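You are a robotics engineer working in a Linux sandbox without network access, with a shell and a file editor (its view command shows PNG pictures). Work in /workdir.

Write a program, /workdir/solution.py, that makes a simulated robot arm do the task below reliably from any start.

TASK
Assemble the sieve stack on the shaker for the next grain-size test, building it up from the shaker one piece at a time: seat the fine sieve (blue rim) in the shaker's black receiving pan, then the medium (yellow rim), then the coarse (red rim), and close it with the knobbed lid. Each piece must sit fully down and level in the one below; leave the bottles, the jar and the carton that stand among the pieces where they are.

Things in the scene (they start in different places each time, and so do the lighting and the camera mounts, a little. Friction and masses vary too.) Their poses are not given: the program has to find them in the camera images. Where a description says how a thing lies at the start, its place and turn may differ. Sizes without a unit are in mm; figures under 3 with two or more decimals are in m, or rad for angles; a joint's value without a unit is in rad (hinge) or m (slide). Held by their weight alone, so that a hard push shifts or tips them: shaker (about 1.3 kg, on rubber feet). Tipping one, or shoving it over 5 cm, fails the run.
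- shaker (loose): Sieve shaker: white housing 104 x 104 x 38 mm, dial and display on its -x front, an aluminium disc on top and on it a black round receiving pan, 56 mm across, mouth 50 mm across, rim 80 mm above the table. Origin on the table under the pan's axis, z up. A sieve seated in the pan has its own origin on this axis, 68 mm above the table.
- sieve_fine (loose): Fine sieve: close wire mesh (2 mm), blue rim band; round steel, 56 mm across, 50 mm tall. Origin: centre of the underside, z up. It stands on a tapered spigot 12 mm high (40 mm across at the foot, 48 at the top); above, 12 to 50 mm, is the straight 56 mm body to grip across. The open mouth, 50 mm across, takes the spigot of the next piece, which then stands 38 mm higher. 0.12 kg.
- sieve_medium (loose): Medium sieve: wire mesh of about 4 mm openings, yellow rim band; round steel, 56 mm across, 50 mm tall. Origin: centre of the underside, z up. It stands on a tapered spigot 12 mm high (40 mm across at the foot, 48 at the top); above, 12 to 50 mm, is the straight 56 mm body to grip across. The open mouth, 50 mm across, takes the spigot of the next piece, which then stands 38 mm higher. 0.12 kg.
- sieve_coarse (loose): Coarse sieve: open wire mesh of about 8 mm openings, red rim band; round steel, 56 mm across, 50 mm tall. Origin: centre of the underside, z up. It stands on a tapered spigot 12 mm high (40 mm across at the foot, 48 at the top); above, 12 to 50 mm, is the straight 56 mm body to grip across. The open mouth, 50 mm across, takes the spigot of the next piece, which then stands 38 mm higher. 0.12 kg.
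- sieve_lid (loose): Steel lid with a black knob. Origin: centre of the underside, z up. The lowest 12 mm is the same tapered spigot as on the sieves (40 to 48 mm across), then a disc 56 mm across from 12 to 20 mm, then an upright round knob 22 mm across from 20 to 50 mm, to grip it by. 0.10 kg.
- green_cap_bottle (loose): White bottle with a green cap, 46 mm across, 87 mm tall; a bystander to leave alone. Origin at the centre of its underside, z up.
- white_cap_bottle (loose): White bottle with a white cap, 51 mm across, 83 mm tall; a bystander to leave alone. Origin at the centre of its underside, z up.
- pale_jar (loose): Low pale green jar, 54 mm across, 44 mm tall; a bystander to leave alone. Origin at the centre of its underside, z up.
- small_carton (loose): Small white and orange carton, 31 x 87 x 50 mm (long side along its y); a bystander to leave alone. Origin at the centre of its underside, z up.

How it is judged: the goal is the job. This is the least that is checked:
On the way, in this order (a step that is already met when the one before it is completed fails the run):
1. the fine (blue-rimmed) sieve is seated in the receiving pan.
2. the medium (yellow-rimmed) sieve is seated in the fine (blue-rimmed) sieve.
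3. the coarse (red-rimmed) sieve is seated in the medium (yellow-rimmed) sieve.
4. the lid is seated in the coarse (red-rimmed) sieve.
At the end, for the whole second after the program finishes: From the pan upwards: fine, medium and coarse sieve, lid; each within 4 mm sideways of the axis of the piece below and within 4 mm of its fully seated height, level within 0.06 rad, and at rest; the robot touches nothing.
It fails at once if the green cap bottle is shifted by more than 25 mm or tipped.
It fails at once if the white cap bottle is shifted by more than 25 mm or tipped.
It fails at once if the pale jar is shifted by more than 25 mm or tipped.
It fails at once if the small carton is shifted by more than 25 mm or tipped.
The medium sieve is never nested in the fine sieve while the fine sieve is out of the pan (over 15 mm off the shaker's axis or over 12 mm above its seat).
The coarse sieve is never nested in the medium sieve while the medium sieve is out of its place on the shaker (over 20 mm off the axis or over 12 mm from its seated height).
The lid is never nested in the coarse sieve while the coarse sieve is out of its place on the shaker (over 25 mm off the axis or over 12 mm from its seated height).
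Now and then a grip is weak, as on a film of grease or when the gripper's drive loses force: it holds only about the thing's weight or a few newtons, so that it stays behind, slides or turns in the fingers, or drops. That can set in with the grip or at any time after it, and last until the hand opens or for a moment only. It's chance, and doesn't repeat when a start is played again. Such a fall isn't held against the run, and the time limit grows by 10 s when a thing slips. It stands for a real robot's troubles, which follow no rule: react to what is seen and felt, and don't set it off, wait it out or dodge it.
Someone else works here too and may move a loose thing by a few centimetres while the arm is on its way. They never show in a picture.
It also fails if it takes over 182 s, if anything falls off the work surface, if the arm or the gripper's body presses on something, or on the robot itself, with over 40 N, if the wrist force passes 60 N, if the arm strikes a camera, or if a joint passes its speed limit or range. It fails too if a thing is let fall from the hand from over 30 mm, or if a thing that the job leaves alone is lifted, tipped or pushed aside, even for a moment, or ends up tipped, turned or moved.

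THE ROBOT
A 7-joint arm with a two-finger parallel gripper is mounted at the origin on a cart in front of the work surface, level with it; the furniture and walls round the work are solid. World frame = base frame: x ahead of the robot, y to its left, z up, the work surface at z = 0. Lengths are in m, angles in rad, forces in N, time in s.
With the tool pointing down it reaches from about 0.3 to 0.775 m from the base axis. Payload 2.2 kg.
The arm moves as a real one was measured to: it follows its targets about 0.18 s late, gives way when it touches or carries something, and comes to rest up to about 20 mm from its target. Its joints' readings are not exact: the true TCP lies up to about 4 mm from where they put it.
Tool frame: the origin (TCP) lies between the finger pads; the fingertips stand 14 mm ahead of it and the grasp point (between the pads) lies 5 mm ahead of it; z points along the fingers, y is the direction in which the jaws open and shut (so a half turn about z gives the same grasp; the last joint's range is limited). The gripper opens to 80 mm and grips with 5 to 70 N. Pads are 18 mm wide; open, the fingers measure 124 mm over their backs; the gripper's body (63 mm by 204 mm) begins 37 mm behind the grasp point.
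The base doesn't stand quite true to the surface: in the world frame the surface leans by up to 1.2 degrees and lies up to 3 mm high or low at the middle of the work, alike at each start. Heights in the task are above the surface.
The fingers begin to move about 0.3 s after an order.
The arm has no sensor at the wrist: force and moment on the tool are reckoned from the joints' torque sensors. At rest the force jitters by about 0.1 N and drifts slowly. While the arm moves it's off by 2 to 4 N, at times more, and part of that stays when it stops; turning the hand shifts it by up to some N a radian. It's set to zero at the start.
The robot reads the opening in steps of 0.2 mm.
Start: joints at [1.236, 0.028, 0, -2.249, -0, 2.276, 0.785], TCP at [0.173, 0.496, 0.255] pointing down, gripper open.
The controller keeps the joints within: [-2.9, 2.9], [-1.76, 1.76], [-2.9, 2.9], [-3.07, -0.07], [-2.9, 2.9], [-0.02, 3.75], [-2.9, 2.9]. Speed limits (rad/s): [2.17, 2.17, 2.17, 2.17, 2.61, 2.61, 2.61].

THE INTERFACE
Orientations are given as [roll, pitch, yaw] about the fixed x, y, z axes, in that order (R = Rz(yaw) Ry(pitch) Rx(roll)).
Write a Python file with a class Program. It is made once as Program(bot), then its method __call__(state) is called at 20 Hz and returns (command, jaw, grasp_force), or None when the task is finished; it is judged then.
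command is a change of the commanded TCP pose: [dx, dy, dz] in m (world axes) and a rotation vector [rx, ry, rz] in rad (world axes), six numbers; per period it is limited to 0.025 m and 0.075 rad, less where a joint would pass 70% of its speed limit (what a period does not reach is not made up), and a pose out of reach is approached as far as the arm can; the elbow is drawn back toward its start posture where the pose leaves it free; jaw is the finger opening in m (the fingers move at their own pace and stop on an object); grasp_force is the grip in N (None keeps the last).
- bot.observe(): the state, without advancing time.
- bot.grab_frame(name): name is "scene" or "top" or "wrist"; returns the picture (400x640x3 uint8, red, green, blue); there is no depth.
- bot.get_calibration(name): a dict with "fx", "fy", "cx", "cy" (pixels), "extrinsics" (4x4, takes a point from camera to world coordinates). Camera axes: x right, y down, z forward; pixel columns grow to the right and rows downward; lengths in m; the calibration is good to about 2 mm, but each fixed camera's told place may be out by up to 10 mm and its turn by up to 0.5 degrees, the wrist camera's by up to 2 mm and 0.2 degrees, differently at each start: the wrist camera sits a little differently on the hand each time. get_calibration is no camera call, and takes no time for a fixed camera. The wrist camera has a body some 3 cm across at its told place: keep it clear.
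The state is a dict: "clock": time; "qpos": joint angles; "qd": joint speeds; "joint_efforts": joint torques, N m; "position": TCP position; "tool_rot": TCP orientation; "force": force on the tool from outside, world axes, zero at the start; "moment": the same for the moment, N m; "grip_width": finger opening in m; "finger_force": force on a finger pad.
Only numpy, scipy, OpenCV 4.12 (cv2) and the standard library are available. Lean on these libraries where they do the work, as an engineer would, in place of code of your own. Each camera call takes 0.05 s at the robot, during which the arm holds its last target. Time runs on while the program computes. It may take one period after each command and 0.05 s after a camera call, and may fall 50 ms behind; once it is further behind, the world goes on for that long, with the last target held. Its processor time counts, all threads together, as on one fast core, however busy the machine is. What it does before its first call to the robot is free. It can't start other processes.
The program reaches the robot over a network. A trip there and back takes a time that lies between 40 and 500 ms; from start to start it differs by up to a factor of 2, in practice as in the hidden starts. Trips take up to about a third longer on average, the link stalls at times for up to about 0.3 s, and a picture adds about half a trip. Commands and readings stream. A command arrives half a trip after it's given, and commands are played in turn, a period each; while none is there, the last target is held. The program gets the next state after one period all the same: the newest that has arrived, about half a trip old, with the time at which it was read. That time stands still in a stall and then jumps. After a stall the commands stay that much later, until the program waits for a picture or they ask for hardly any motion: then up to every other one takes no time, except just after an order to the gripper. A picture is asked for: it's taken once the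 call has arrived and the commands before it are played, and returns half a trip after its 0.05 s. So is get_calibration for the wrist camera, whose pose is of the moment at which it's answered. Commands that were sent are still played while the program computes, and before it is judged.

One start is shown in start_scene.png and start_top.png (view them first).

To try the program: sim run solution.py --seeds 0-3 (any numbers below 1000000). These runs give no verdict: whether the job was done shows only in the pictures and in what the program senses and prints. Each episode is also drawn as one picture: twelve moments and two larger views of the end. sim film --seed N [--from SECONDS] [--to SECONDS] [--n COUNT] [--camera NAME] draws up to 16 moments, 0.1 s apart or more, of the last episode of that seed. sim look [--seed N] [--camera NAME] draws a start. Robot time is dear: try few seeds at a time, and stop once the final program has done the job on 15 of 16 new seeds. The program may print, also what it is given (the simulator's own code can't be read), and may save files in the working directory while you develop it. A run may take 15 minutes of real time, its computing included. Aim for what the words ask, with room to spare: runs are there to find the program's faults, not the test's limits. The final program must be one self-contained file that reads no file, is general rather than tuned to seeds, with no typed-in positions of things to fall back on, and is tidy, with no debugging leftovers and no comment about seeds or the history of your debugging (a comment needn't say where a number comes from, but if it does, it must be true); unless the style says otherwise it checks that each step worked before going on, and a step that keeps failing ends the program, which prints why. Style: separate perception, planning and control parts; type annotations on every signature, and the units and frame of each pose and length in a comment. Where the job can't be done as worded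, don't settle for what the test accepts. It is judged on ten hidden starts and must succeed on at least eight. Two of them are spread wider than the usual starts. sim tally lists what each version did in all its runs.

View /workdir/start_scene.png

View /workdir/start_top.png

```bash
cd /workdir; ls -la; sim --help; sim run --help; sim look --help; sim film --help; nproc; python3 -c "import cv2,scipy,numpy;print(cv2.__version__,scipy.__version__,numpy.__version__)"
```

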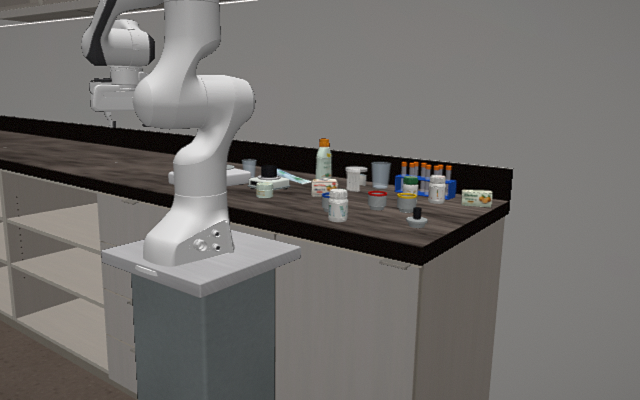

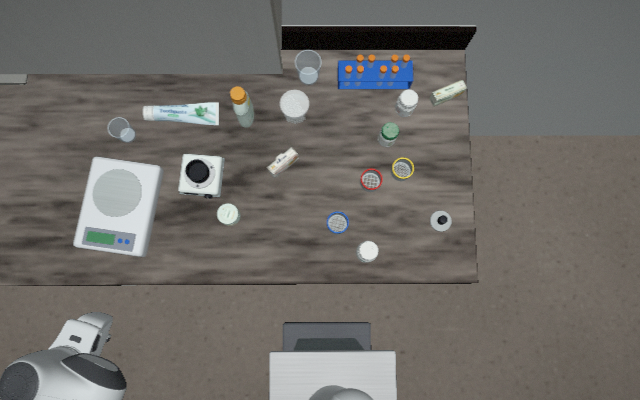

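```text
total 692
drwxr-xr-x  3 agent agent   4096 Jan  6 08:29 .
drwxr-xr-x 23 root  root    4096 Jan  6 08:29 ..
drwxr-xr-x  2 agent agent   4096 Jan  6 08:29 pics
-rw-r--r--  1 agent agent 321846 Jan  1  1970 start_scene.png
-rw-r--r--  1 agent agent 368925 Jan  1  1970 start_top.png
usage: sim [-h] {run,look,film,tally} ...

positional arguments:
  {run,look,film,tally}

options:
  -h, --help            show this help message and exit
usage: sim run [-h] [--seeds SEEDS] [--film] program

positional arguments:
  program

options:
  -h, --help     show this help message and exit
  --seeds SEEDS
  --film
usage: sim look [-h] [--seed SEED] [--camera CAMERA]

options:
  -h, --help       show this help message and exit
  --seed SEED
  --camera CAMERA
usage: sim film [-h] [--seed SEED] [--from START] [--to STOP] [--n N]
                [--camera CAMERA]

options:
  -h, --help       show this help message and exit
  --seed SEED
  --from START
  --to STOP
  --n N
  --camera CAMERA
4
4.12.0 1.16.1 2.3.5
```

```bash
cd /workdir; for s in 0 1 2 3 4 5; do sim look --seed $s --camera top; done; sim look --seed 0 --camera wrist; sim look --seed 1; ls -la pics; sim tally
```

```text
picture: /workdir/pics/look_1.png
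picture: /workdir/pics/look_2.png
picture: /workdir/pics/look_3.png
picture: /workdir/pics/look_4.png
picture: /workdir/pics/look_5.png
picture: /workdir/pics/look_6.png
picture: /workdir/pics/look_7.png
picture: /workdir/pics/look_8.png
total 2824
drwxr-xr-x 2 agent agent   4096 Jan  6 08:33 .
drwxr-xr-x 3 agent agent   4096 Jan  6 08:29 ..
-rw-r--r-- 1 agent agent 370650 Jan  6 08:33 look_1.png
-rw-r--r-- 1 agent agent 370275 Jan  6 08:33 look_2.png
-rw-r--r-- 1 agent agent 371671 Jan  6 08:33 look_3.png
-rw-r--r-- 1 agent agent 369921 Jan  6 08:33 look_4.png
-rw-r--r-- 1 agent agent 371231 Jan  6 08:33 look_5.png
-rw-r--r-- 1 agent agent 373199 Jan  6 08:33 look_6.png
-rw-r--r-- 1 agent agent 317883 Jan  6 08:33 look_7.png
-rw-r--r-- 1 agent agent 320171 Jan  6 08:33 look_8.png
no runs yet
```

```bash
cd /workdir; python3 -c "
import cv2,numpy as np
im=[cv2.imread(f'pics/look_{i}.png') for i in range(1,9)]
print([i.shape for i in im])
cv2.imwrite('m.png',np.vstack([np.hstack(im[i:i+2]) for i in range(0,8,2)]))"
```

View /workdir/m.png

```text
[(400, 640, 3), (400, 640, 3), (400, 640, 3), (400, 640, 3), (400, 640, 3), (400, 640, 3), (400, 640, 3), (400, 640, 3)]
```

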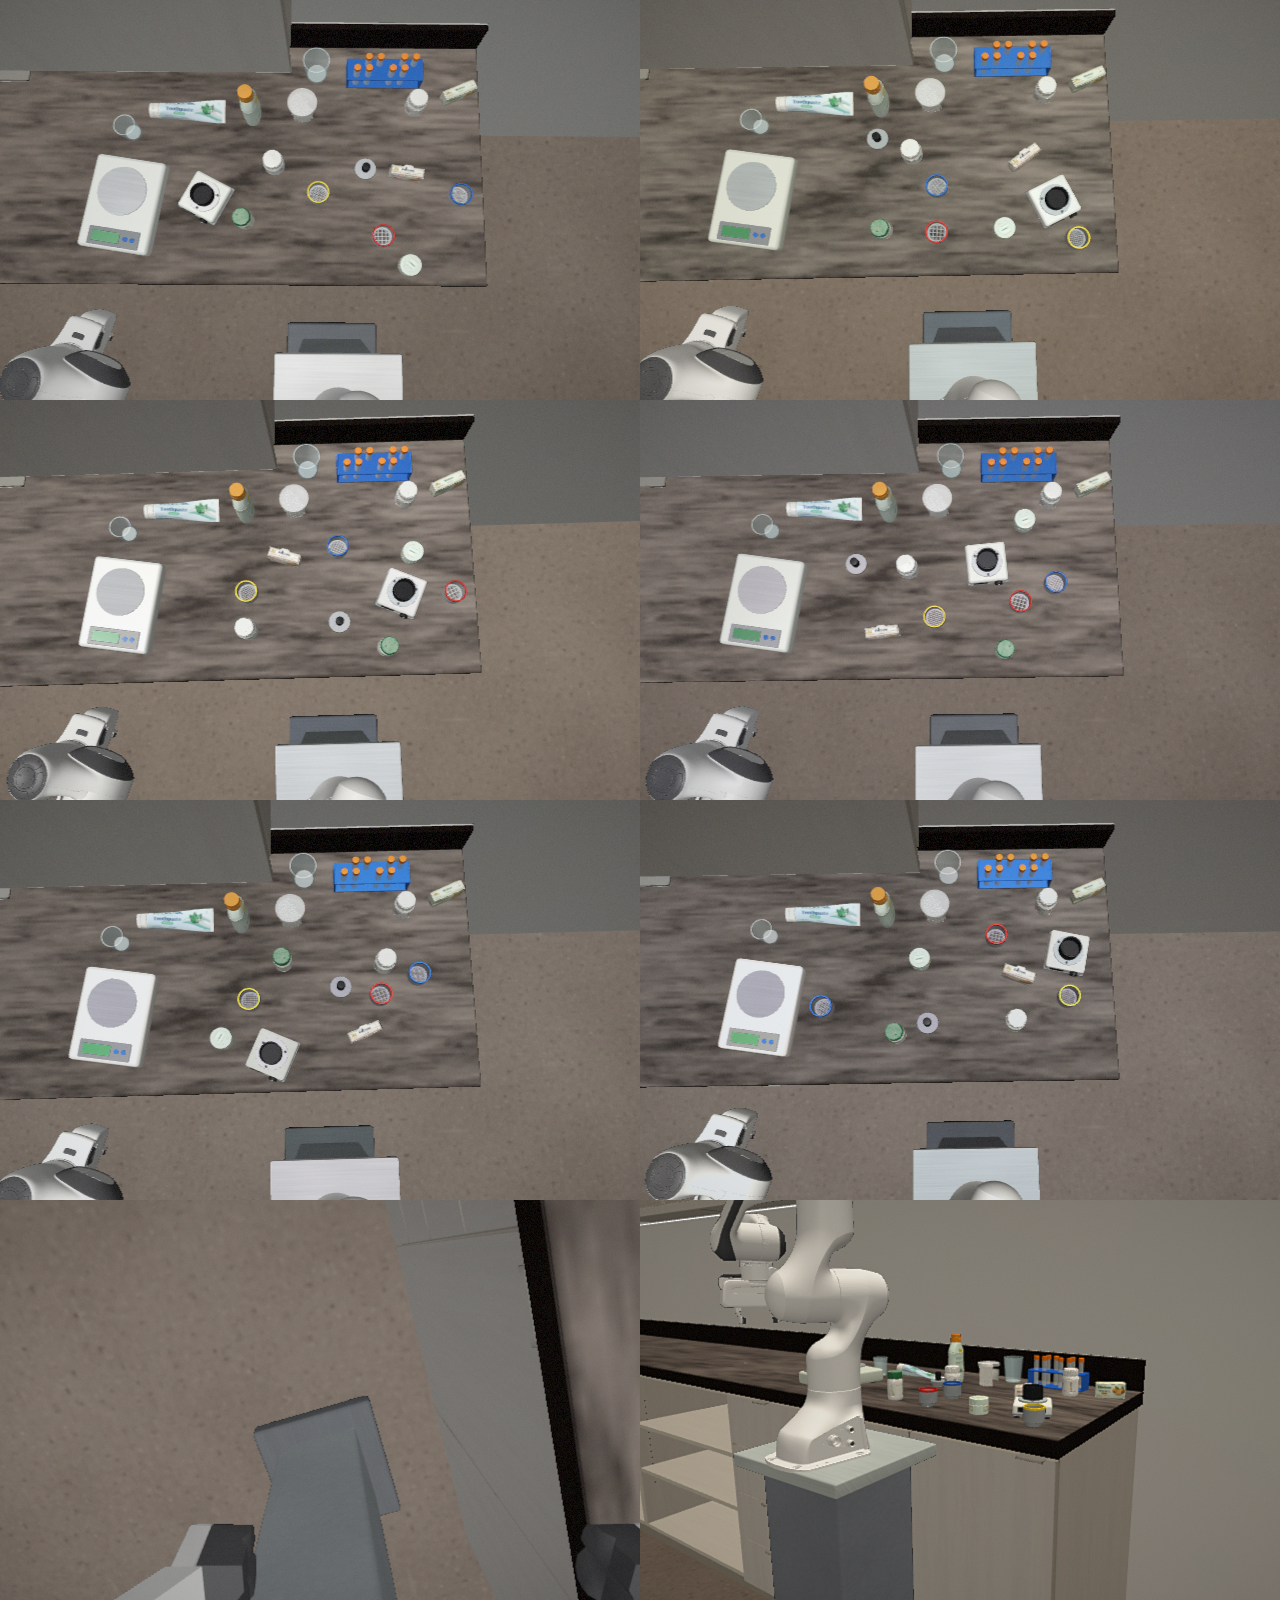

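```bash
mkdir -p /workdir/dev/data; cd /workdir; cat > dev/probe.py <<'E'
import numpy as np, pickle, cv2
from scipy.spatial.transform import Rotation as Rot
np.set_printoptions(precision=4,suppress=True,linewidth=200)
class Program:
    def __init__(s,bot):
        s.bot=bot; s.g=s.run(); s.log=[]; s.pics=[]
    def __call__(s,st):
        s.st=st; s.log.append((dict(st),getattr(s,'p',None)))
        try: return next(s.g)
        except StopIteration:
            pickle.dump((s.log,s.pics),open('/workdir/dev/data/probe.pkl','wb')); return None
    def snap(s,n):
        t=s.bot.observe()['clock']
        im=s.bot.grab_frame(n); t1=s.bot.observe()['clock']; c=s.bot.get_calibration(n); o=s.bot.observe()
        s.pics.append((n,im,c,o)); print(n,t,t1,o['clock'])
        return c,o
    def move(s,p,yaw,T,jaw=0.08):
        n=int(T*20); p0=s.p.copy(); y0=s.yaw
        for i in range(1,n+1):
            u=i/n; u=u*u*(3-2*u)
            q=p0+(np.array(p)-p0)*u; y=y0+(yaw-y0)*u
            d=q-s.p; dy=y-s.yaw; s.p=q; s.yaw=y
            yield np.r_[d,0,0,dy],jaw,20
        for i in range(30): yield np.zeros(6),jaw,20
        print('at',s.p,s.st['position'],s.st['tool_rot'],s.st['force'],s.st['qpos'])
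    def run(s):
        print(s.st)
        s.p=np.array(s.st['position']); s.yaw=0
        for n in ['top','scene','wrist']:
            c,o=s.snap(n); print(c)
        R=Rot.from_euler('xyz',o['tool_rot']).as_matrix() if np.size(o['tool_rot'])==3 else np.array(o['tool_rot'])
        T=np.eye(4);T[:3,:3]=R;T[:3,3]=o['position']; print(np.linalg.inv(T)@c['extrinsics'])
        for p,y,t in [((.45,.28,.25),-.6,2),((.45,.28,.15),-1.2,1.5),((.5,.0,.2),-1.2,2),((.5,.0,.13),-1.2,1),((.4,-.13,.2),-1.2,2),((.4,-.13,.12),-1.2,1),((.55,-.1,.14),-2.2,2),((.5,-.3,.14),-1.2,2)]:
            yield from s.move(p,y,t)
            c,o=s.snap('wrist')
            R=Rot.from_euler('xyz',o['tool_rot']).as_matrix() if np.size(o['tool_rot'])==3 else np.array(o['tool_rot'])
            T=np.eye(4);T[:3,:3]=R;T[:3,3]=o['position']; print((np.linalg.inv(T)@c['extrinsics'])[:3].ravel())
        s.snap('top')
E
time sim run dev/probe.py --seeds 0
```

```text
seed 0: ran (33.82 s)
  peaks (forces smoothed over 0.04 s; joint_speed as a share of its limit): {'wrist_N': 0.73, 'joint_speed': 0.39}
  printed:
    {'clock': 0.0, 'qpos': array([ 1.2359,  0.0324,  0.0001, -2.2493, -0.    ,  2.2766,  0.7854]), 'qd': array([-0.0024, -0.0017, -0.0017, -0.0005,  0.0011,  0.0037,  0.0006]), 'joint_efforts': array([  0.0527, -29.8037,   0.085 ,  21.5462,   0.4779,   2.4598,   0.0286]), 'position': array([0.1723, 0.4953, 0.2521]), 'tool_rot': array([-3.1416,  0.0051,  1.236 ]), 'force': array([0., 0., 0.]), 'moment': array([-0.0024, -0.0016, -0.0037]), 'finger_force': 0.0, 'grip_width': 0.08058499999999999}
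    top 0.0 0.2667 0.2667
    {'fx': 513.4647385158057, 'fy': 513.4647385158057, 'cx': 322.14212436196686, 'cy': 197.46563601551784, 'extrinsics': array([[-0.0002, -0.9861,  0.1661,  0.3268],
           [-0.9999, -0.0015, -0.01  ,  0.0553],
           [ 0.0101, -0.1661, -0.9861,  1.3369],
           [ 0.    ,  0.    ,  0.    ,  1.    ]])}
    scene 0.2667 0.6583 0.6583
    {'fx': 526.0948347382208, 'fy': 526.0948347382208, 'cx': 324.63185016591706, 'cy': 189.47767058805286, 'extrinsics': array([[ 0.5602, -0.1847,  0.8075, -0.7665],
           [-0.8278, -0.0915,  0.5534, -0.8772],
           [-0.0283, -0.9785, -0.2042,  0.3663],
           [ 0.    ,  0.    ,  0.    ,  1.    ]])}
    wrist 0.6583 1.0417 1.2667
    {'fx': 438.93167567395136, 'fy': 438.93167567395136, 'cx': 317.9604677147494, 'cy': 200.30973682577078, 'extrinsics': array([[ 0.9444, -0.3115, -0.105 ,  0.1724],
           [-0.3287, -0.8953, -0.3008,  0.5679],
           [-0.0003,  0.3186, -0.9479,  0.3301],
           [ 0.    ,  0.    ,  0.    ,  1.    ]])}
    [[-0.0001 -0.9495 -0.3137  0.0682]
     [ 1.      0.     -0.0003 -0.0238]
     [ 0.0003 -0.3137  0.9495 -0.0784]
     [ 0.      0.      0.      1.    ]]
    at [0.45 0.28 0.25] [0.4444 0.2781 0.2478] [ 3.135  -0.0002  0.6245] [ 1.422  -1.4848 -1.1362] [ 0.74    0.0364 -0.1798 -2.2588  0.      2.2953  0.7212]
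    wrist 4.7667 5.1583 5.375
    [-0.0001 -0.9495 -0.3137  0.0682  1.      0.     -0.0003 -0.0238  0.0003 -0.3137  0.9495 -0.0784]
    at [0.45 0.28 0.15] [0.4495 0.2793 0.1493] [3.1306 0.007  0.0561] [ 6.1693 -5.0481 -0.2109] [ 0.6487  0.2362 -0.0903 -2.2884  0.0253  2.512   1.2694]
    wrist 8.375 8.775 9.0
    [-0.0001 -0.9495 -0.3137  0.0682  1.      0.     -0.0003 -0.0238  0.0003 -0.3137  0.9495 -0.0784]
    at [0.5 0.  0.2] [0.4996 0.0037 0.1915] [-3.1369 -0.0085  0.0157] [ 4.4944 -5.93   -2.349 ] [ 0.1645  0.0694 -0.1572 -2.3917  0.025   2.4685  0.7578]
    wrist 12.5 12.9417 13.1667
    [-0.0001 -0.9495 -0.3137  0.0682  1.      0.     -0.0003 -0.0238  0.0003 -0.3137  0.9495 -0.0784]
    at [0.5  0.   0.13] [0.4978 0.0027 0.129 ] [3.1395 0.0106 0.0177] [ 5.0661 -7.5218  0.0792] [ 0.0771  0.21   -0.0686 -2.4013  0.0236  2.6002  0.7572]
    wrist 15.6667 16.05 16.275
    [-0.0001 -0.9495 -0.3137  0.0682  1.      0.     -0.0003 -0.0238  0.0003 -0.3137  0.9495 -0.0784]
    at [ 0.4  -0.13  0.2 ] [ 0.4062 -0.1284  0.1948] [-3.1412 -0.0043  0.0163] [ 7.0543 -5.879  -0.7335] [-0.2027 -0.1325 -0.1063 -2.6278 -0.0204  2.4999  0.4773]
    wrist 19.775 20.2167 20.4333
    [-0.0001 -0.9495 -0.3137  0.0682  1.      0.     -0.0003 -0.0238  0.0003 -0.3137  0.9495 -0.0784]
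    at [ 0.4  -0.13  0.12] [ 0.3966 -0.1271  0.1199] [3.1343 0.0128 0.0252] [ 6.5436 -4.6534 -0.0263] [-0.2548  0.0546 -0.0537 -2.6702 -0.0198  2.7149  0.4698]
    wrist 22.9417 23.3333 23.55
    [-0.0001 -0.9495 -0.3137  0.0682  1.      0.     -0.0003 -0.0238  0.0003 -0.3137  0.9495 -0.0784]
    at [ 0.55 -0.1   0.14] [ 0.5442 -0.0993  0.1389] [-3.138  -0.0141 -0.9418] [  1.7094 -13.7388   1.7029] [-0.1327  0.3058 -0.046  -2.2215  0.0118  2.5397  1.541 ]
    wrist 26.9167 27.6 27.825
    [-0.0001 -0.9495 -0.3137  0.0682  1.      0.     -0.0003 -0.0238  0.0003 -0.3137  0.9495 -0.0784]
    at [ 0.5  -0.3   0.14] [ 0.4965 -0.2942  0.1392] [ 3.137  -0.0141  0.0132] [ 6.6204 -5.3053  0.1871] [-0.5443  0.3596  0.0088 -2.1334  0.0006  2.5074  0.2357]
    wrist 31.3167 31.8 32.0333
    [-0.0001 -0.9495 -0.3137  0.0682  1.      0.     -0.0003 -0.0238  0.0003 -0.3137  0.9495 -0.0784]
    top 32.0333 32.4083 32.4083
seed 0 drawn, picture: /workdir/pics/film_1_0.png
1 run

real	0m20.085s
user	0m0.037s
sys	0m0.004s
```

```bash
cd /workdir; python3 -c "
import cv2,numpy as np,pickle
log,pics=pickle.load(open('dev/data/probe.pkl','rb'))
im=[p[1][...,::-1] for p in pics[3:11]]
cv2.imwrite('m.png',np.vstack([np.hstack(im[i:i+2]) for i in range(0,8,2)]))
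cv2.imwrite('m2.png',cv2.resize(pics[0][1][20:300,60:500,::-1],None,fx=3.5,fy=3.5,interpolation=cv2.INTER_CUBIC))
np.set_printoptions(precision=4,suppress=True,linewidth=200)
for s,p in log[130:260:2]: print(round(s['clock'],3),p,(s['position']-p)*1e3,s['tool_rot'],s['force'])
"; python3 -c "import matplotlib"
```

View /workdir/m.png

View /workdir/m2.png

View /workdir/pics/film_1_0.png

```text
8.375 [0.45 0.28 0.15] [-0.4584 -0.7116 -0.7003] [3.1306 0.007  0.0561] [ 6.1693 -5.0481 -0.2109]
9.1 [0.4504 0.278  0.1504] [-0.9771  1.5796 -1.1539] [3.1327 0.0082 0.0549] [ 6.0691 -5.1933 -0.1645]
9.2 [0.4514 0.2722 0.1514] [-2.0238  7.4057 -2.1925] [3.1327 0.0082 0.0549] [ 6.1007 -5.2391 -0.1412]
9.292 [0.453 0.263 0.153] [-3.6637 16.5813 -3.8285] [3.1327 0.0082 0.0549] [ 6.1564 -5.2362 -0.1656]
9.4 [0.4552 0.2509 0.1552] [-5.7268 28.5323 -5.9938] [3.1328 0.0082 0.0546] [ 5.9408 -5.0521 -0.3115]
9.45 [0.4578 0.2363 0.1578] [-8.0775 42.7378 -8.6091] [3.1328 0.0083 0.0536] [ 5.4934 -4.787  -0.4402]
9.6 [0.4608 0.2195 0.1608] [ -8.5376  54.7316 -11.8528] [3.1325 0.0089 0.0435] [ 4.8102 -4.4886 -0.8185]
9.7 [0.4641 0.2011 0.1641] [ -9.1364  66.5143 -15.8707] [3.1316 0.0106 0.0301] [ 5.1666 -6.4003 -1.1995]
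9.8 [0.4676 0.1814 0.1676] [-10.244   79.0301 -19.7082] [3.131  0.0121 0.0216] [ 5.3996 -5.8526 -0.9148]
9.9 [0.4713 0.1609 0.1713] [-11.5039  89.8615 -22.5363] [3.1312 0.0133 0.0197] [ 5.069  -5.4891  0.2162]
10.0 [0.475 0.14  0.175] [-11.8328  96.7715 -24.0333] [3.1318 0.0129 0.0192] [ 4.2703 -6.5667 -0.6208]
10.092 [0.4787 0.1191 0.1787] [-11.6652 101.5113 -24.7775] [3.1327 0.0112 0.0186] [ 5.0501 -3.6789 -0.0603]
10.2 [0.4824 0.0986 0.1824] [-10.4426 100.4167 -24.3348] [3.1341 0.0083 0.0178] [ 5.4295 -4.9639 -1.5054]
10.3 [0.4859 0.0789 0.1859] [ -9.5866  99.0832 -23.9229] [3.1356 0.0049 0.0172] [ 6.4877 -5.5988 -0.755 ]
10.4 [0.4892 0.0605 0.1892] [ -8.7018  96.2037 -23.3506] [3.1372 0.001  0.0167] [ 5.6158 -4.2454 -0.6411]
10.5 [0.4922 0.0438 0.1922] [ -7.6385  91.6834 -22.5985] [ 3.1387 -0.0034  0.0163] [ 5.2286 -3.652  -1.1998]
10.6 [0.4948 0.0291 0.1948] [ -6.6401  85.2605 -21.5888] [ 3.1395 -0.0056  0.0159] [ 5.4654 -4.703  -0.442 ]
10.7 [0.497 0.017 0.197] [ -5.4909  76.9004 -20.0836] [ 3.1399 -0.0062  0.0155] [ 6.2716 -4.7343  0.0584]
10.8 [0.4986 0.0078 0.1986] [ -4.1713  66.6076 -18.1632] [ 3.1402 -0.0065  0.0152] [ 5.3699 -4.794   0.1341]
10.9 [0.4996 0.002  0.1996] [ -3.1124  54.3635 -16.1452] [ 3.1406 -0.007   0.0149] [ 5.4567 -4.306  -0.2054]
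11.0 [0.5 0.  0.2] [ -2.144   40.3021 -13.9795] [ 3.141  -0.0074  0.0147] [ 6.077  -4.4354 -2.1328]
11.1 [0.5 0.  0.2] [ -1.4028  26.6568 -11.9525] [ 3.1415 -0.0079  0.0146] [ 5.0023 -5.7996 -2.1163]
11.2 [0.5 0.  0.2] [ -1.061   15.8913 -10.4033] [-3.1412 -0.0084  0.0146] [ 4.5473 -5.469  -2.667 ]
11.292 [0.5 0.  0.2] [-0.8625  8.8169 -9.3418] [-3.1408 -0.0088  0.0145] [ 3.3907 -5.9882 -2.4878]
11.4 [0.5 0.  0.2] [-0.5375  3.9109 -8.4994] [-3.1406 -0.009   0.0141] [ 3.6162 -5.4316 -2.256 ]
11.5 [0.5 0.  0.2] [-0.3553  2.3431 -8.2398] [-3.1406 -0.0091  0.0136] [ 3.7325 -5.1986 -2.7193]
11.6 [0.5 0.  0.2] [-0.3501  2.518  -8.2453] [-3.1404 -0.009   0.0141] [ 3.7478 -5.1397 -2.5094]
11.7 [0.5 0.  0.2] [-0.3632  3.1927 -8.2854] [-3.14   -0.009   0.0153] [ 3.9985 -5.5752 -2.4461]
11.8 [0.5 0.  0.2] [-0.3806  3.6004 -8.3318] [-3.1395 -0.0089  0.016 ] [ 4.3587 -5.8213 -2.4123]
11.892 [0.5 0.  0.2] [-0.3926  3.6791 -8.3721] [-3.1391 -0.0088  0.016 ] [ 4.464  -5.9981 -2.4878]
11.992 [0.5 0.  0.2] [-0.4027  3.6271 -8.4126] [-3.1387 -0.0087  0.0158] [ 4.5324 -5.9435 -2.5062]
12.1 [0.5 0.  0.2] [-0.4141  3.5793 -8.4528] [-3.1383 -0.0087  0.0156] [ 4.4666 -6.0557 -2.5022]
12.2 [0.5 0.  0.2] [-0.42    3.6006 -8.4843] [-3.1379 -0.0086  0.0155] [ 4.5238 -5.9698 -2.482 ]
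12.3 [0.5 0.  0.2] [-0.4158  3.6538 -8.5051] [-3.1375 -0.0086  0.0155] [ 4.4061 -5.8808 -2.5619]
12.4 [0.5 0.  0.2] [-0.4071  3.7104 -8.5213] [-3.1371 -0.0085  0.0155] [ 4.2907 -5.9007 -2.3561]
12.5 [0.5 0.  0.2] [-0.3936  3.7419 -8.5297] [-3.1369 -0.0085  0.0157] [ 4.4944 -5.93   -2.349 ]
13.267 [0.5   0.    0.198] [-0.3465  3.8052 -6.6102] [-3.1363 -0.0085  0.0166] [ 4.5653 -6.0269 -2.3589]
13.367 [0.5    0.     0.1927] [-0.3481  3.8236 -1.293 ] [-3.1363 -0.0085  0.0167] [ 4.4698 -6.0609 -2.2699]
13.467 [0.5    0.     0.1849] [-0.346   3.8291  6.5501] [-3.1363 -0.0085  0.0167] [ 4.4759 -6.0205 -2.3323]
13.567 [0.5    0.     0.1754] [-0.3495  3.8507 16.0627] [-3.1362 -0.0085  0.0167] [ 4.3959 -6.0623 -2.2695]
13.667 [0.5   0.    0.165] [-0.3538  3.8636 26.4071] [-3.136  -0.0084  0.0167] [ 4.5392 -6.1107 -2.3039]
13.767 [0.5    0.     0.1546] [-0.4912  3.778  36.2809] [-3.1358 -0.0075  0.0165] [ 4.8969 -6.0881 -1.8922]
13.867 [0.5    0.     0.1451] [-1.3455  3.5573 42.5737] [-3.1363 -0.0014  0.0162] [ 4.4159 -5.5097  0.1048]
13.967 [0.5    0.     0.1373] [-1.7237  3.2578 43.7926] [-3.1379  0.0026  0.016 ] [ 3.2576 -5.2419  0.9746]
14.067 [0.5   0.    0.132] [-1.7794  2.9799 39.3406] [-3.1403  0.0036  0.0162] [ 4.1315 -4.979   0.4329]
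14.167 [0.5  0.   0.13] [-1.8945  2.7674 29.9794] [3.1401 0.0049 0.0168] [ 4.7455 -5.3726  1.0271]
14.267 [0.5  0.   0.13] [-1.9512  2.5897 18.9987] [3.1376 0.0065 0.0176] [ 4.1078 -5.504   0.5855]
14.367 [0.5  0.   0.13] [-1.9214  2.4368  9.7529] [3.1357 0.0081 0.0184] [ 4.889  -5.8091  0.2287]
14.467 [0.5  0.   0.13] [-2.0645  2.318   3.1024] [3.1346 0.0096 0.0188] [ 5.3374 -6.8953  0.2732]
14.567 [0.5  0.   0.13] [-2.2804  2.2815 -0.2884] [3.1344 0.0108 0.0188] [ 4.7351 -7.0996  0.3181]
14.667 [0.5  0.   0.13] [-2.3291  2.3159 -0.8663] [3.1349 0.0111 0.0187] [ 5.2157 -7.0131  0.662 ]
14.767 [0.5  0.   0.13] [-2.2456  2.3445 -0.8536] [3.1354 0.0107 0.0186] [ 5.0462 -6.9908  0.1855]
14.867 [0.5  0.   0.13] [-2.2315  2.3821 -0.8675] [3.1359 0.0106 0.0184] [ 5.019  -7.0773  0.3353]
14.967 [0.5  0.   0.13] [-2.2314  2.429  -0.8868] [3.1364 0.0106 0.0183] [ 5.0465 -7.1389  0.263 ]
15.058 [0.5  0.   0.13] [-2.2296  2.4766 -0.8982] [3.1369 0.0106 0.0182] [ 5.0018 -7.119   0.2536]
15.167 [0.5  0.   0.13] [-2.2331  2.5306 -0.9201] [3.1374 0.0106 0.0181] [ 4.8181 -7.2548  0.3425]
15.267 [0.5  0.   0.13] [-2.236   2.5785 -0.937 ] [3.1379 0.0106 0.0181] [ 4.9579 -7.3341  0.34  ]
15.367 [0.5  0.   0.13] [-2.2347  2.6235 -0.9489] [3.1383 0.0106 0.018 ] [ 4.892  -7.3601  0.2285]
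15.467 [0.5  0.   0.13] [-2.2336  2.6623 -0.9626] [3.1387 0.0106 0.0179] [ 4.8033 -7.4327  0.2833]
15.567 [0.5  0.   0.13] [-2.2343  2.7042 -0.9769] [3.1391 0.0106 0.0178] [ 4.892  -7.5563  0.1944]
15.667 [0.5  0.   0.13] [-2.2349  2.7453 -0.9887] [3.1395 0.0106 0.0177] [ 5.0661 -7.5218  0.0792]
16.375 [ 0.4993 -0.0009  0.1305] [-1.5077  3.8526 -1.5364] [3.1411 0.0105 0.0174] [ 4.8083 -7.3258  0.2   ]
16.4 [ 0.4972 -0.0036  0.132 ] [ 0.5661  6.5499 -2.9902] [3.1411 0.0105 0.0174] [ 4.8337 -7.3298  0.1356]
16.575 [ 0.4939 -0.0079  0.1343] [ 3.8446 10.821  -5.2797] [3.1411 0.0105 0.0175] [ 4.9568 -7.2744  0.1003]
16.675 [ 0.4896 -0.0135  0.1373] [ 8.1659 16.3886 -8.3127] [3.1411 0.0105 0.0173] [ 4.9256 -7.2239  0.1151]
Traceback (most recent call last):
  File "<string>", line 1, in <module>
    import matplotlib
ModuleNotFoundError: No module named 'matplotlib'
```

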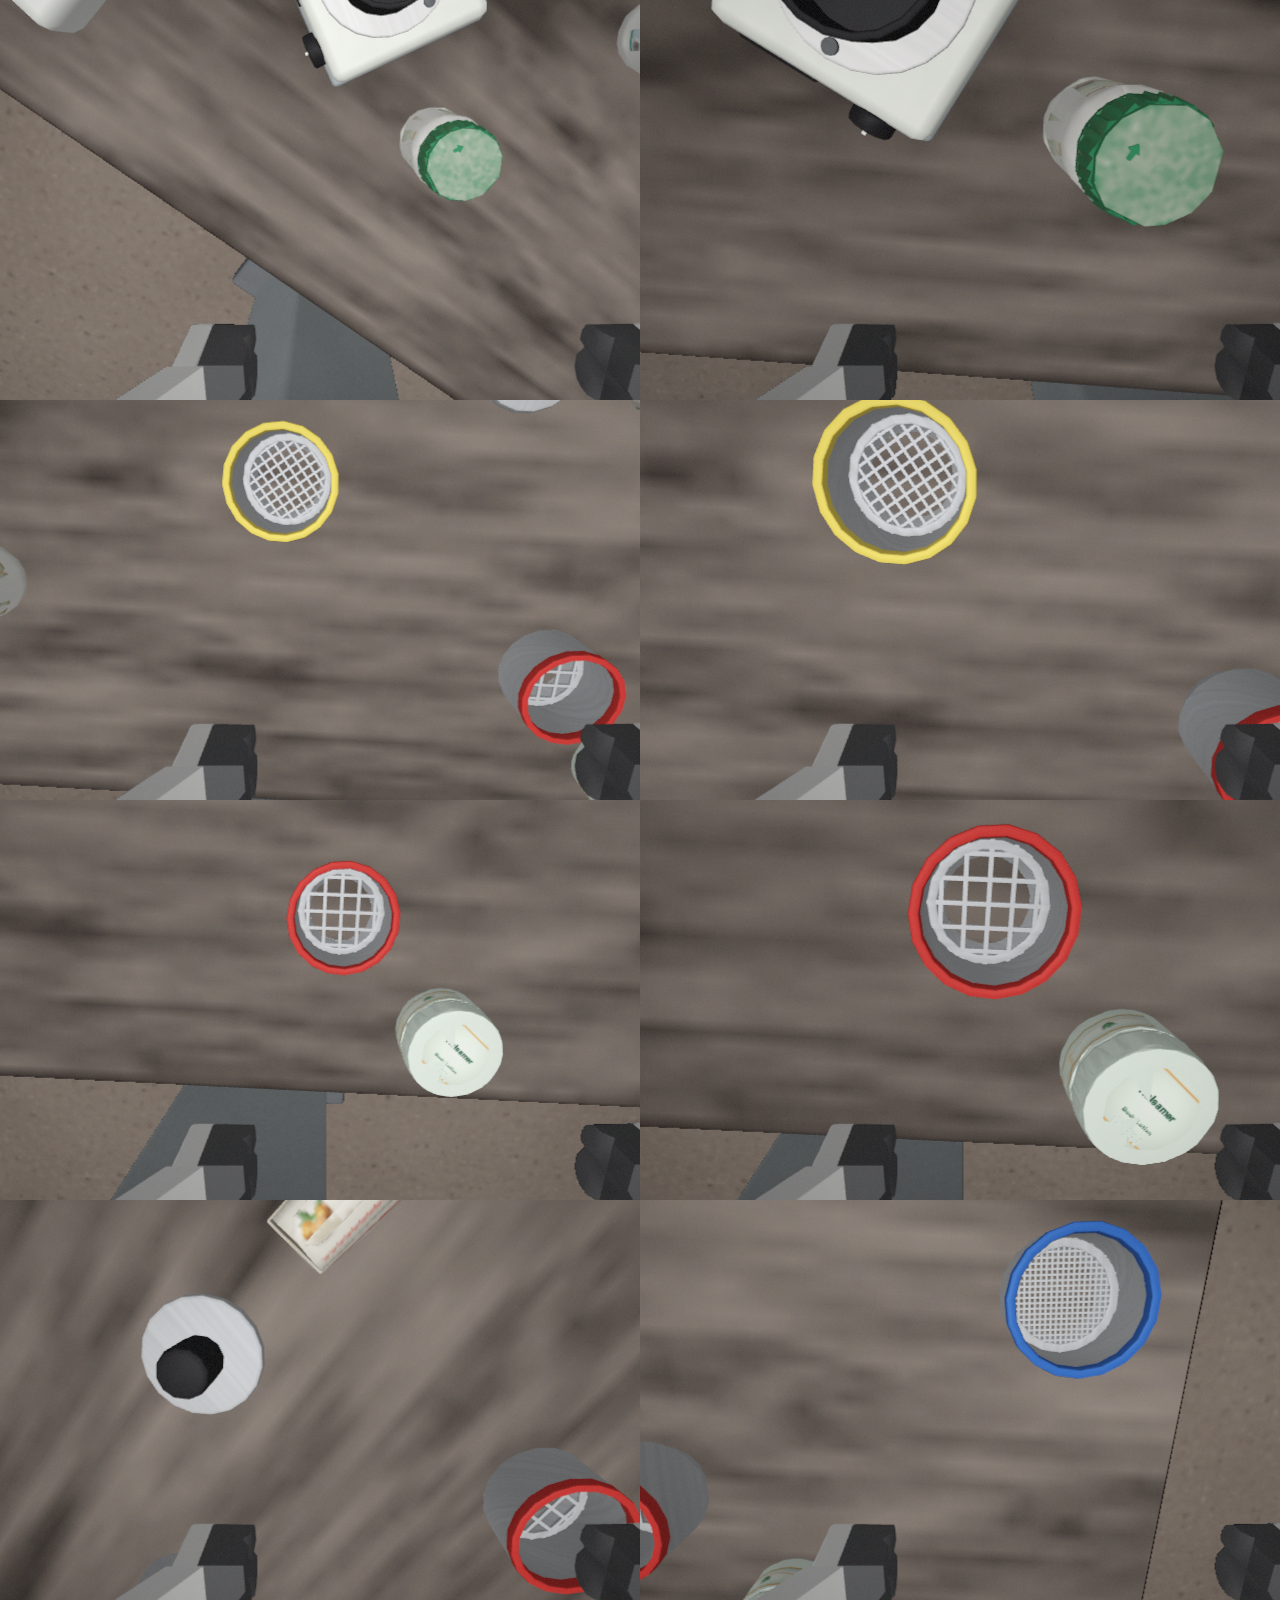

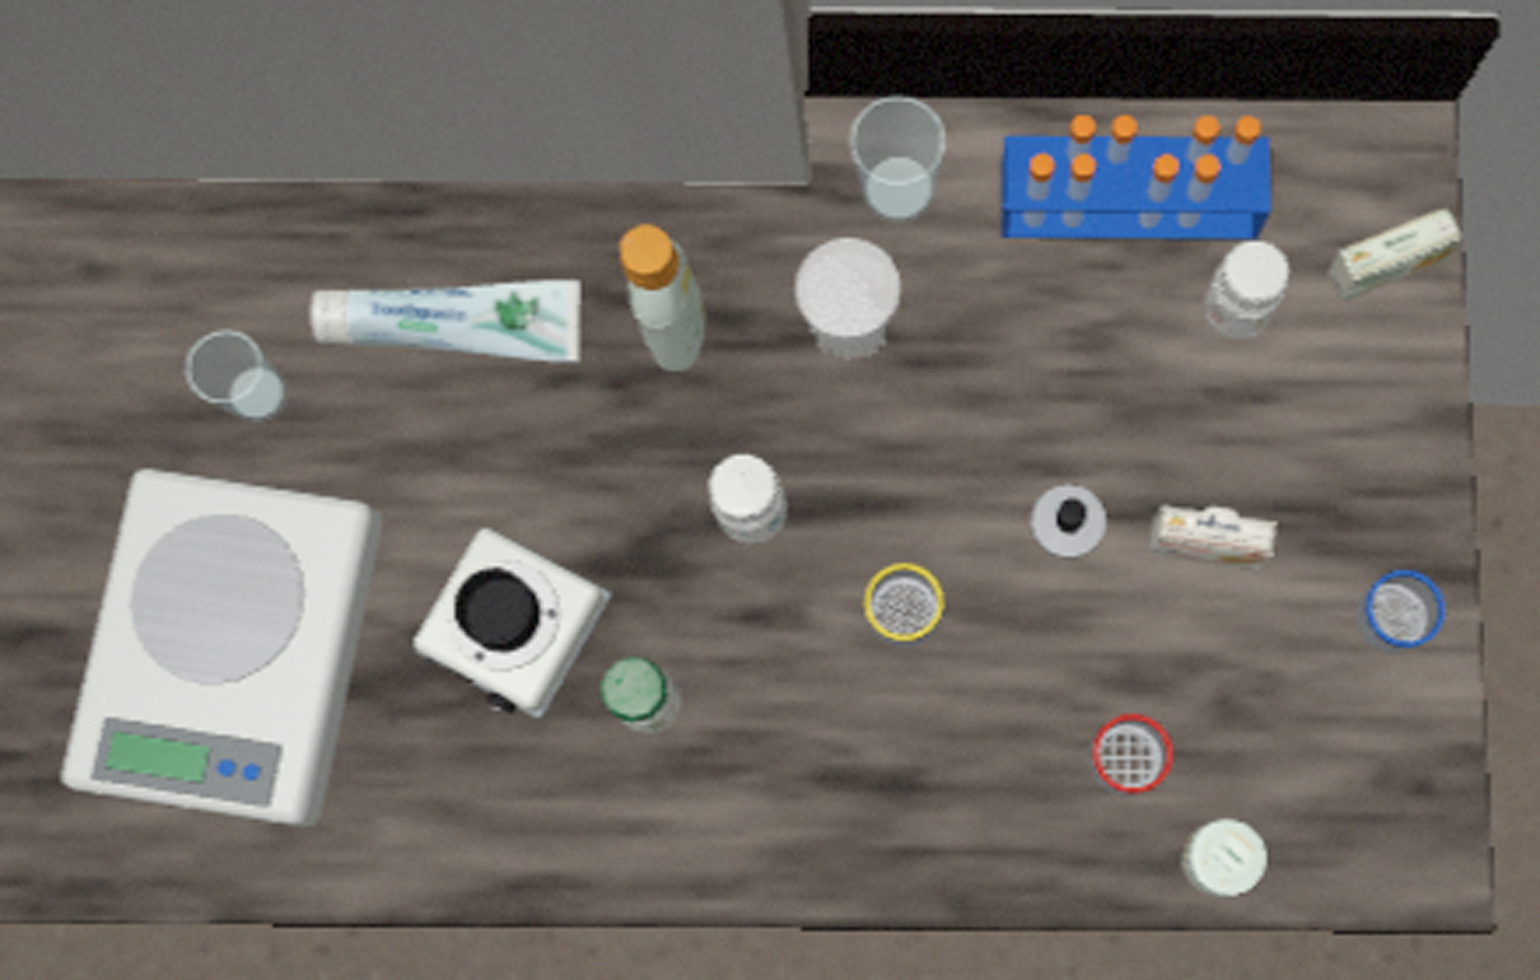

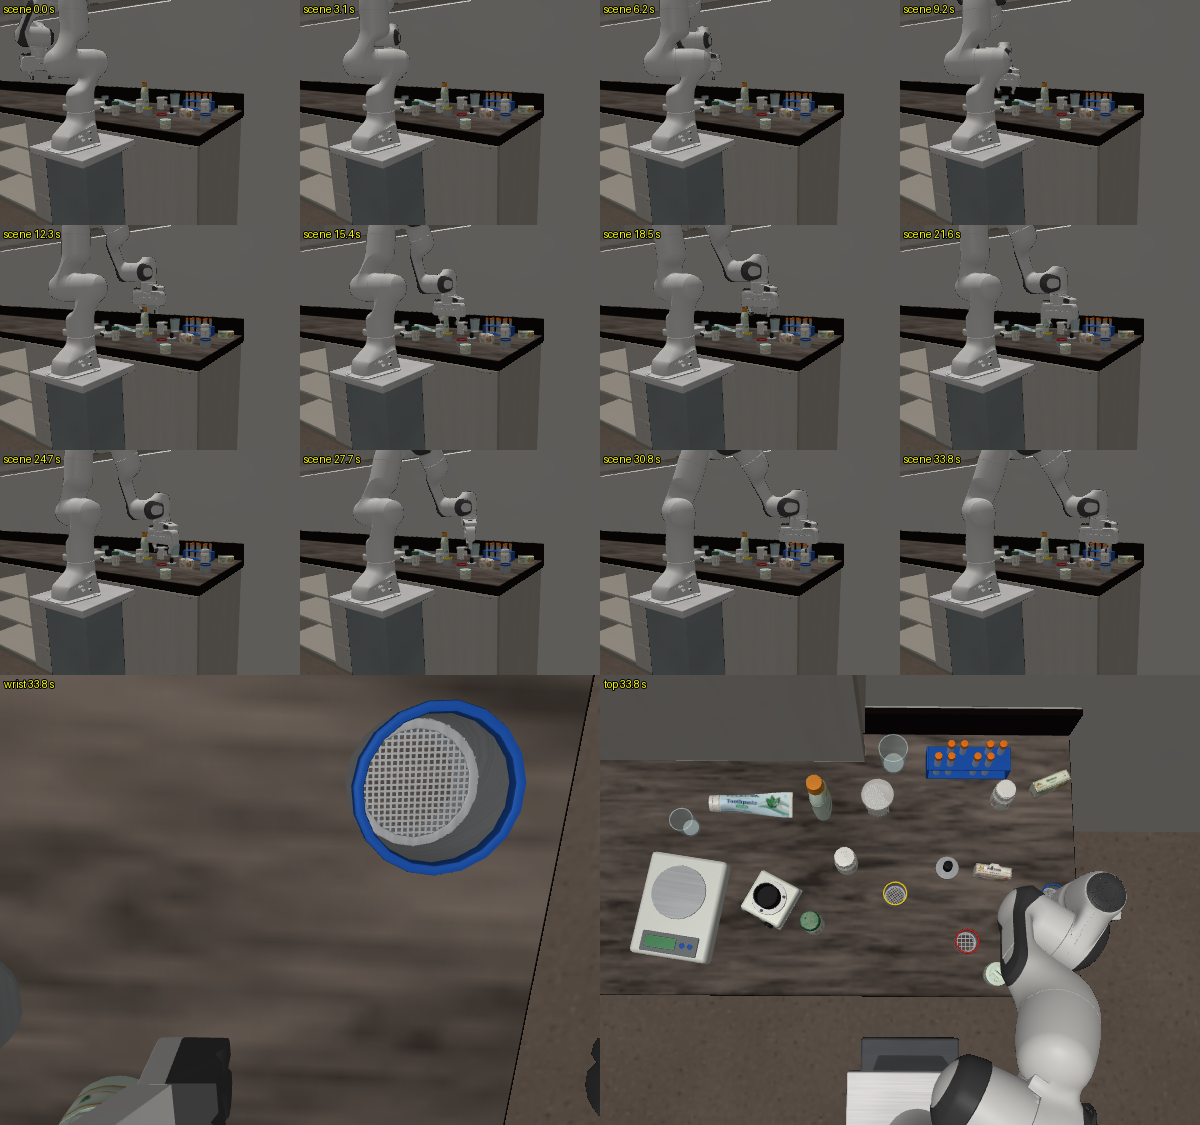

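```bash
cd /workdir; mkdir -p dev/looks; time for s in $(seq 0 47); do f=$(sim look --seed $s --camera top | awk '{print $2}'); mv $f dev/looks/top_$s.png; done; python3 -c "
import cv2,numpy as np,pickle
im=[cv2.imread(f'dev/looks/top_{i}.png')[40:300,60:500] for i in range(6,30)]
cv2.imwrite('m.png',np.vstack([np.hstack(im[i:i+4]) for i in range(0,24,4)]))
log,pics=pickle.load(open('dev/data/probe.pkl','rb'))
cv2.imwrite('m2.png',cv2.resize(pics[1][1][0:260,0:520,::-1],None,fx=3,fy=3,interpolation=cv2.INTER_CUBIC))
"
```

View /workdir/m.png

View /workdir/m2.png

```text

real	1m12.687s
user	0m1.451s
sys	0m0.390s
```

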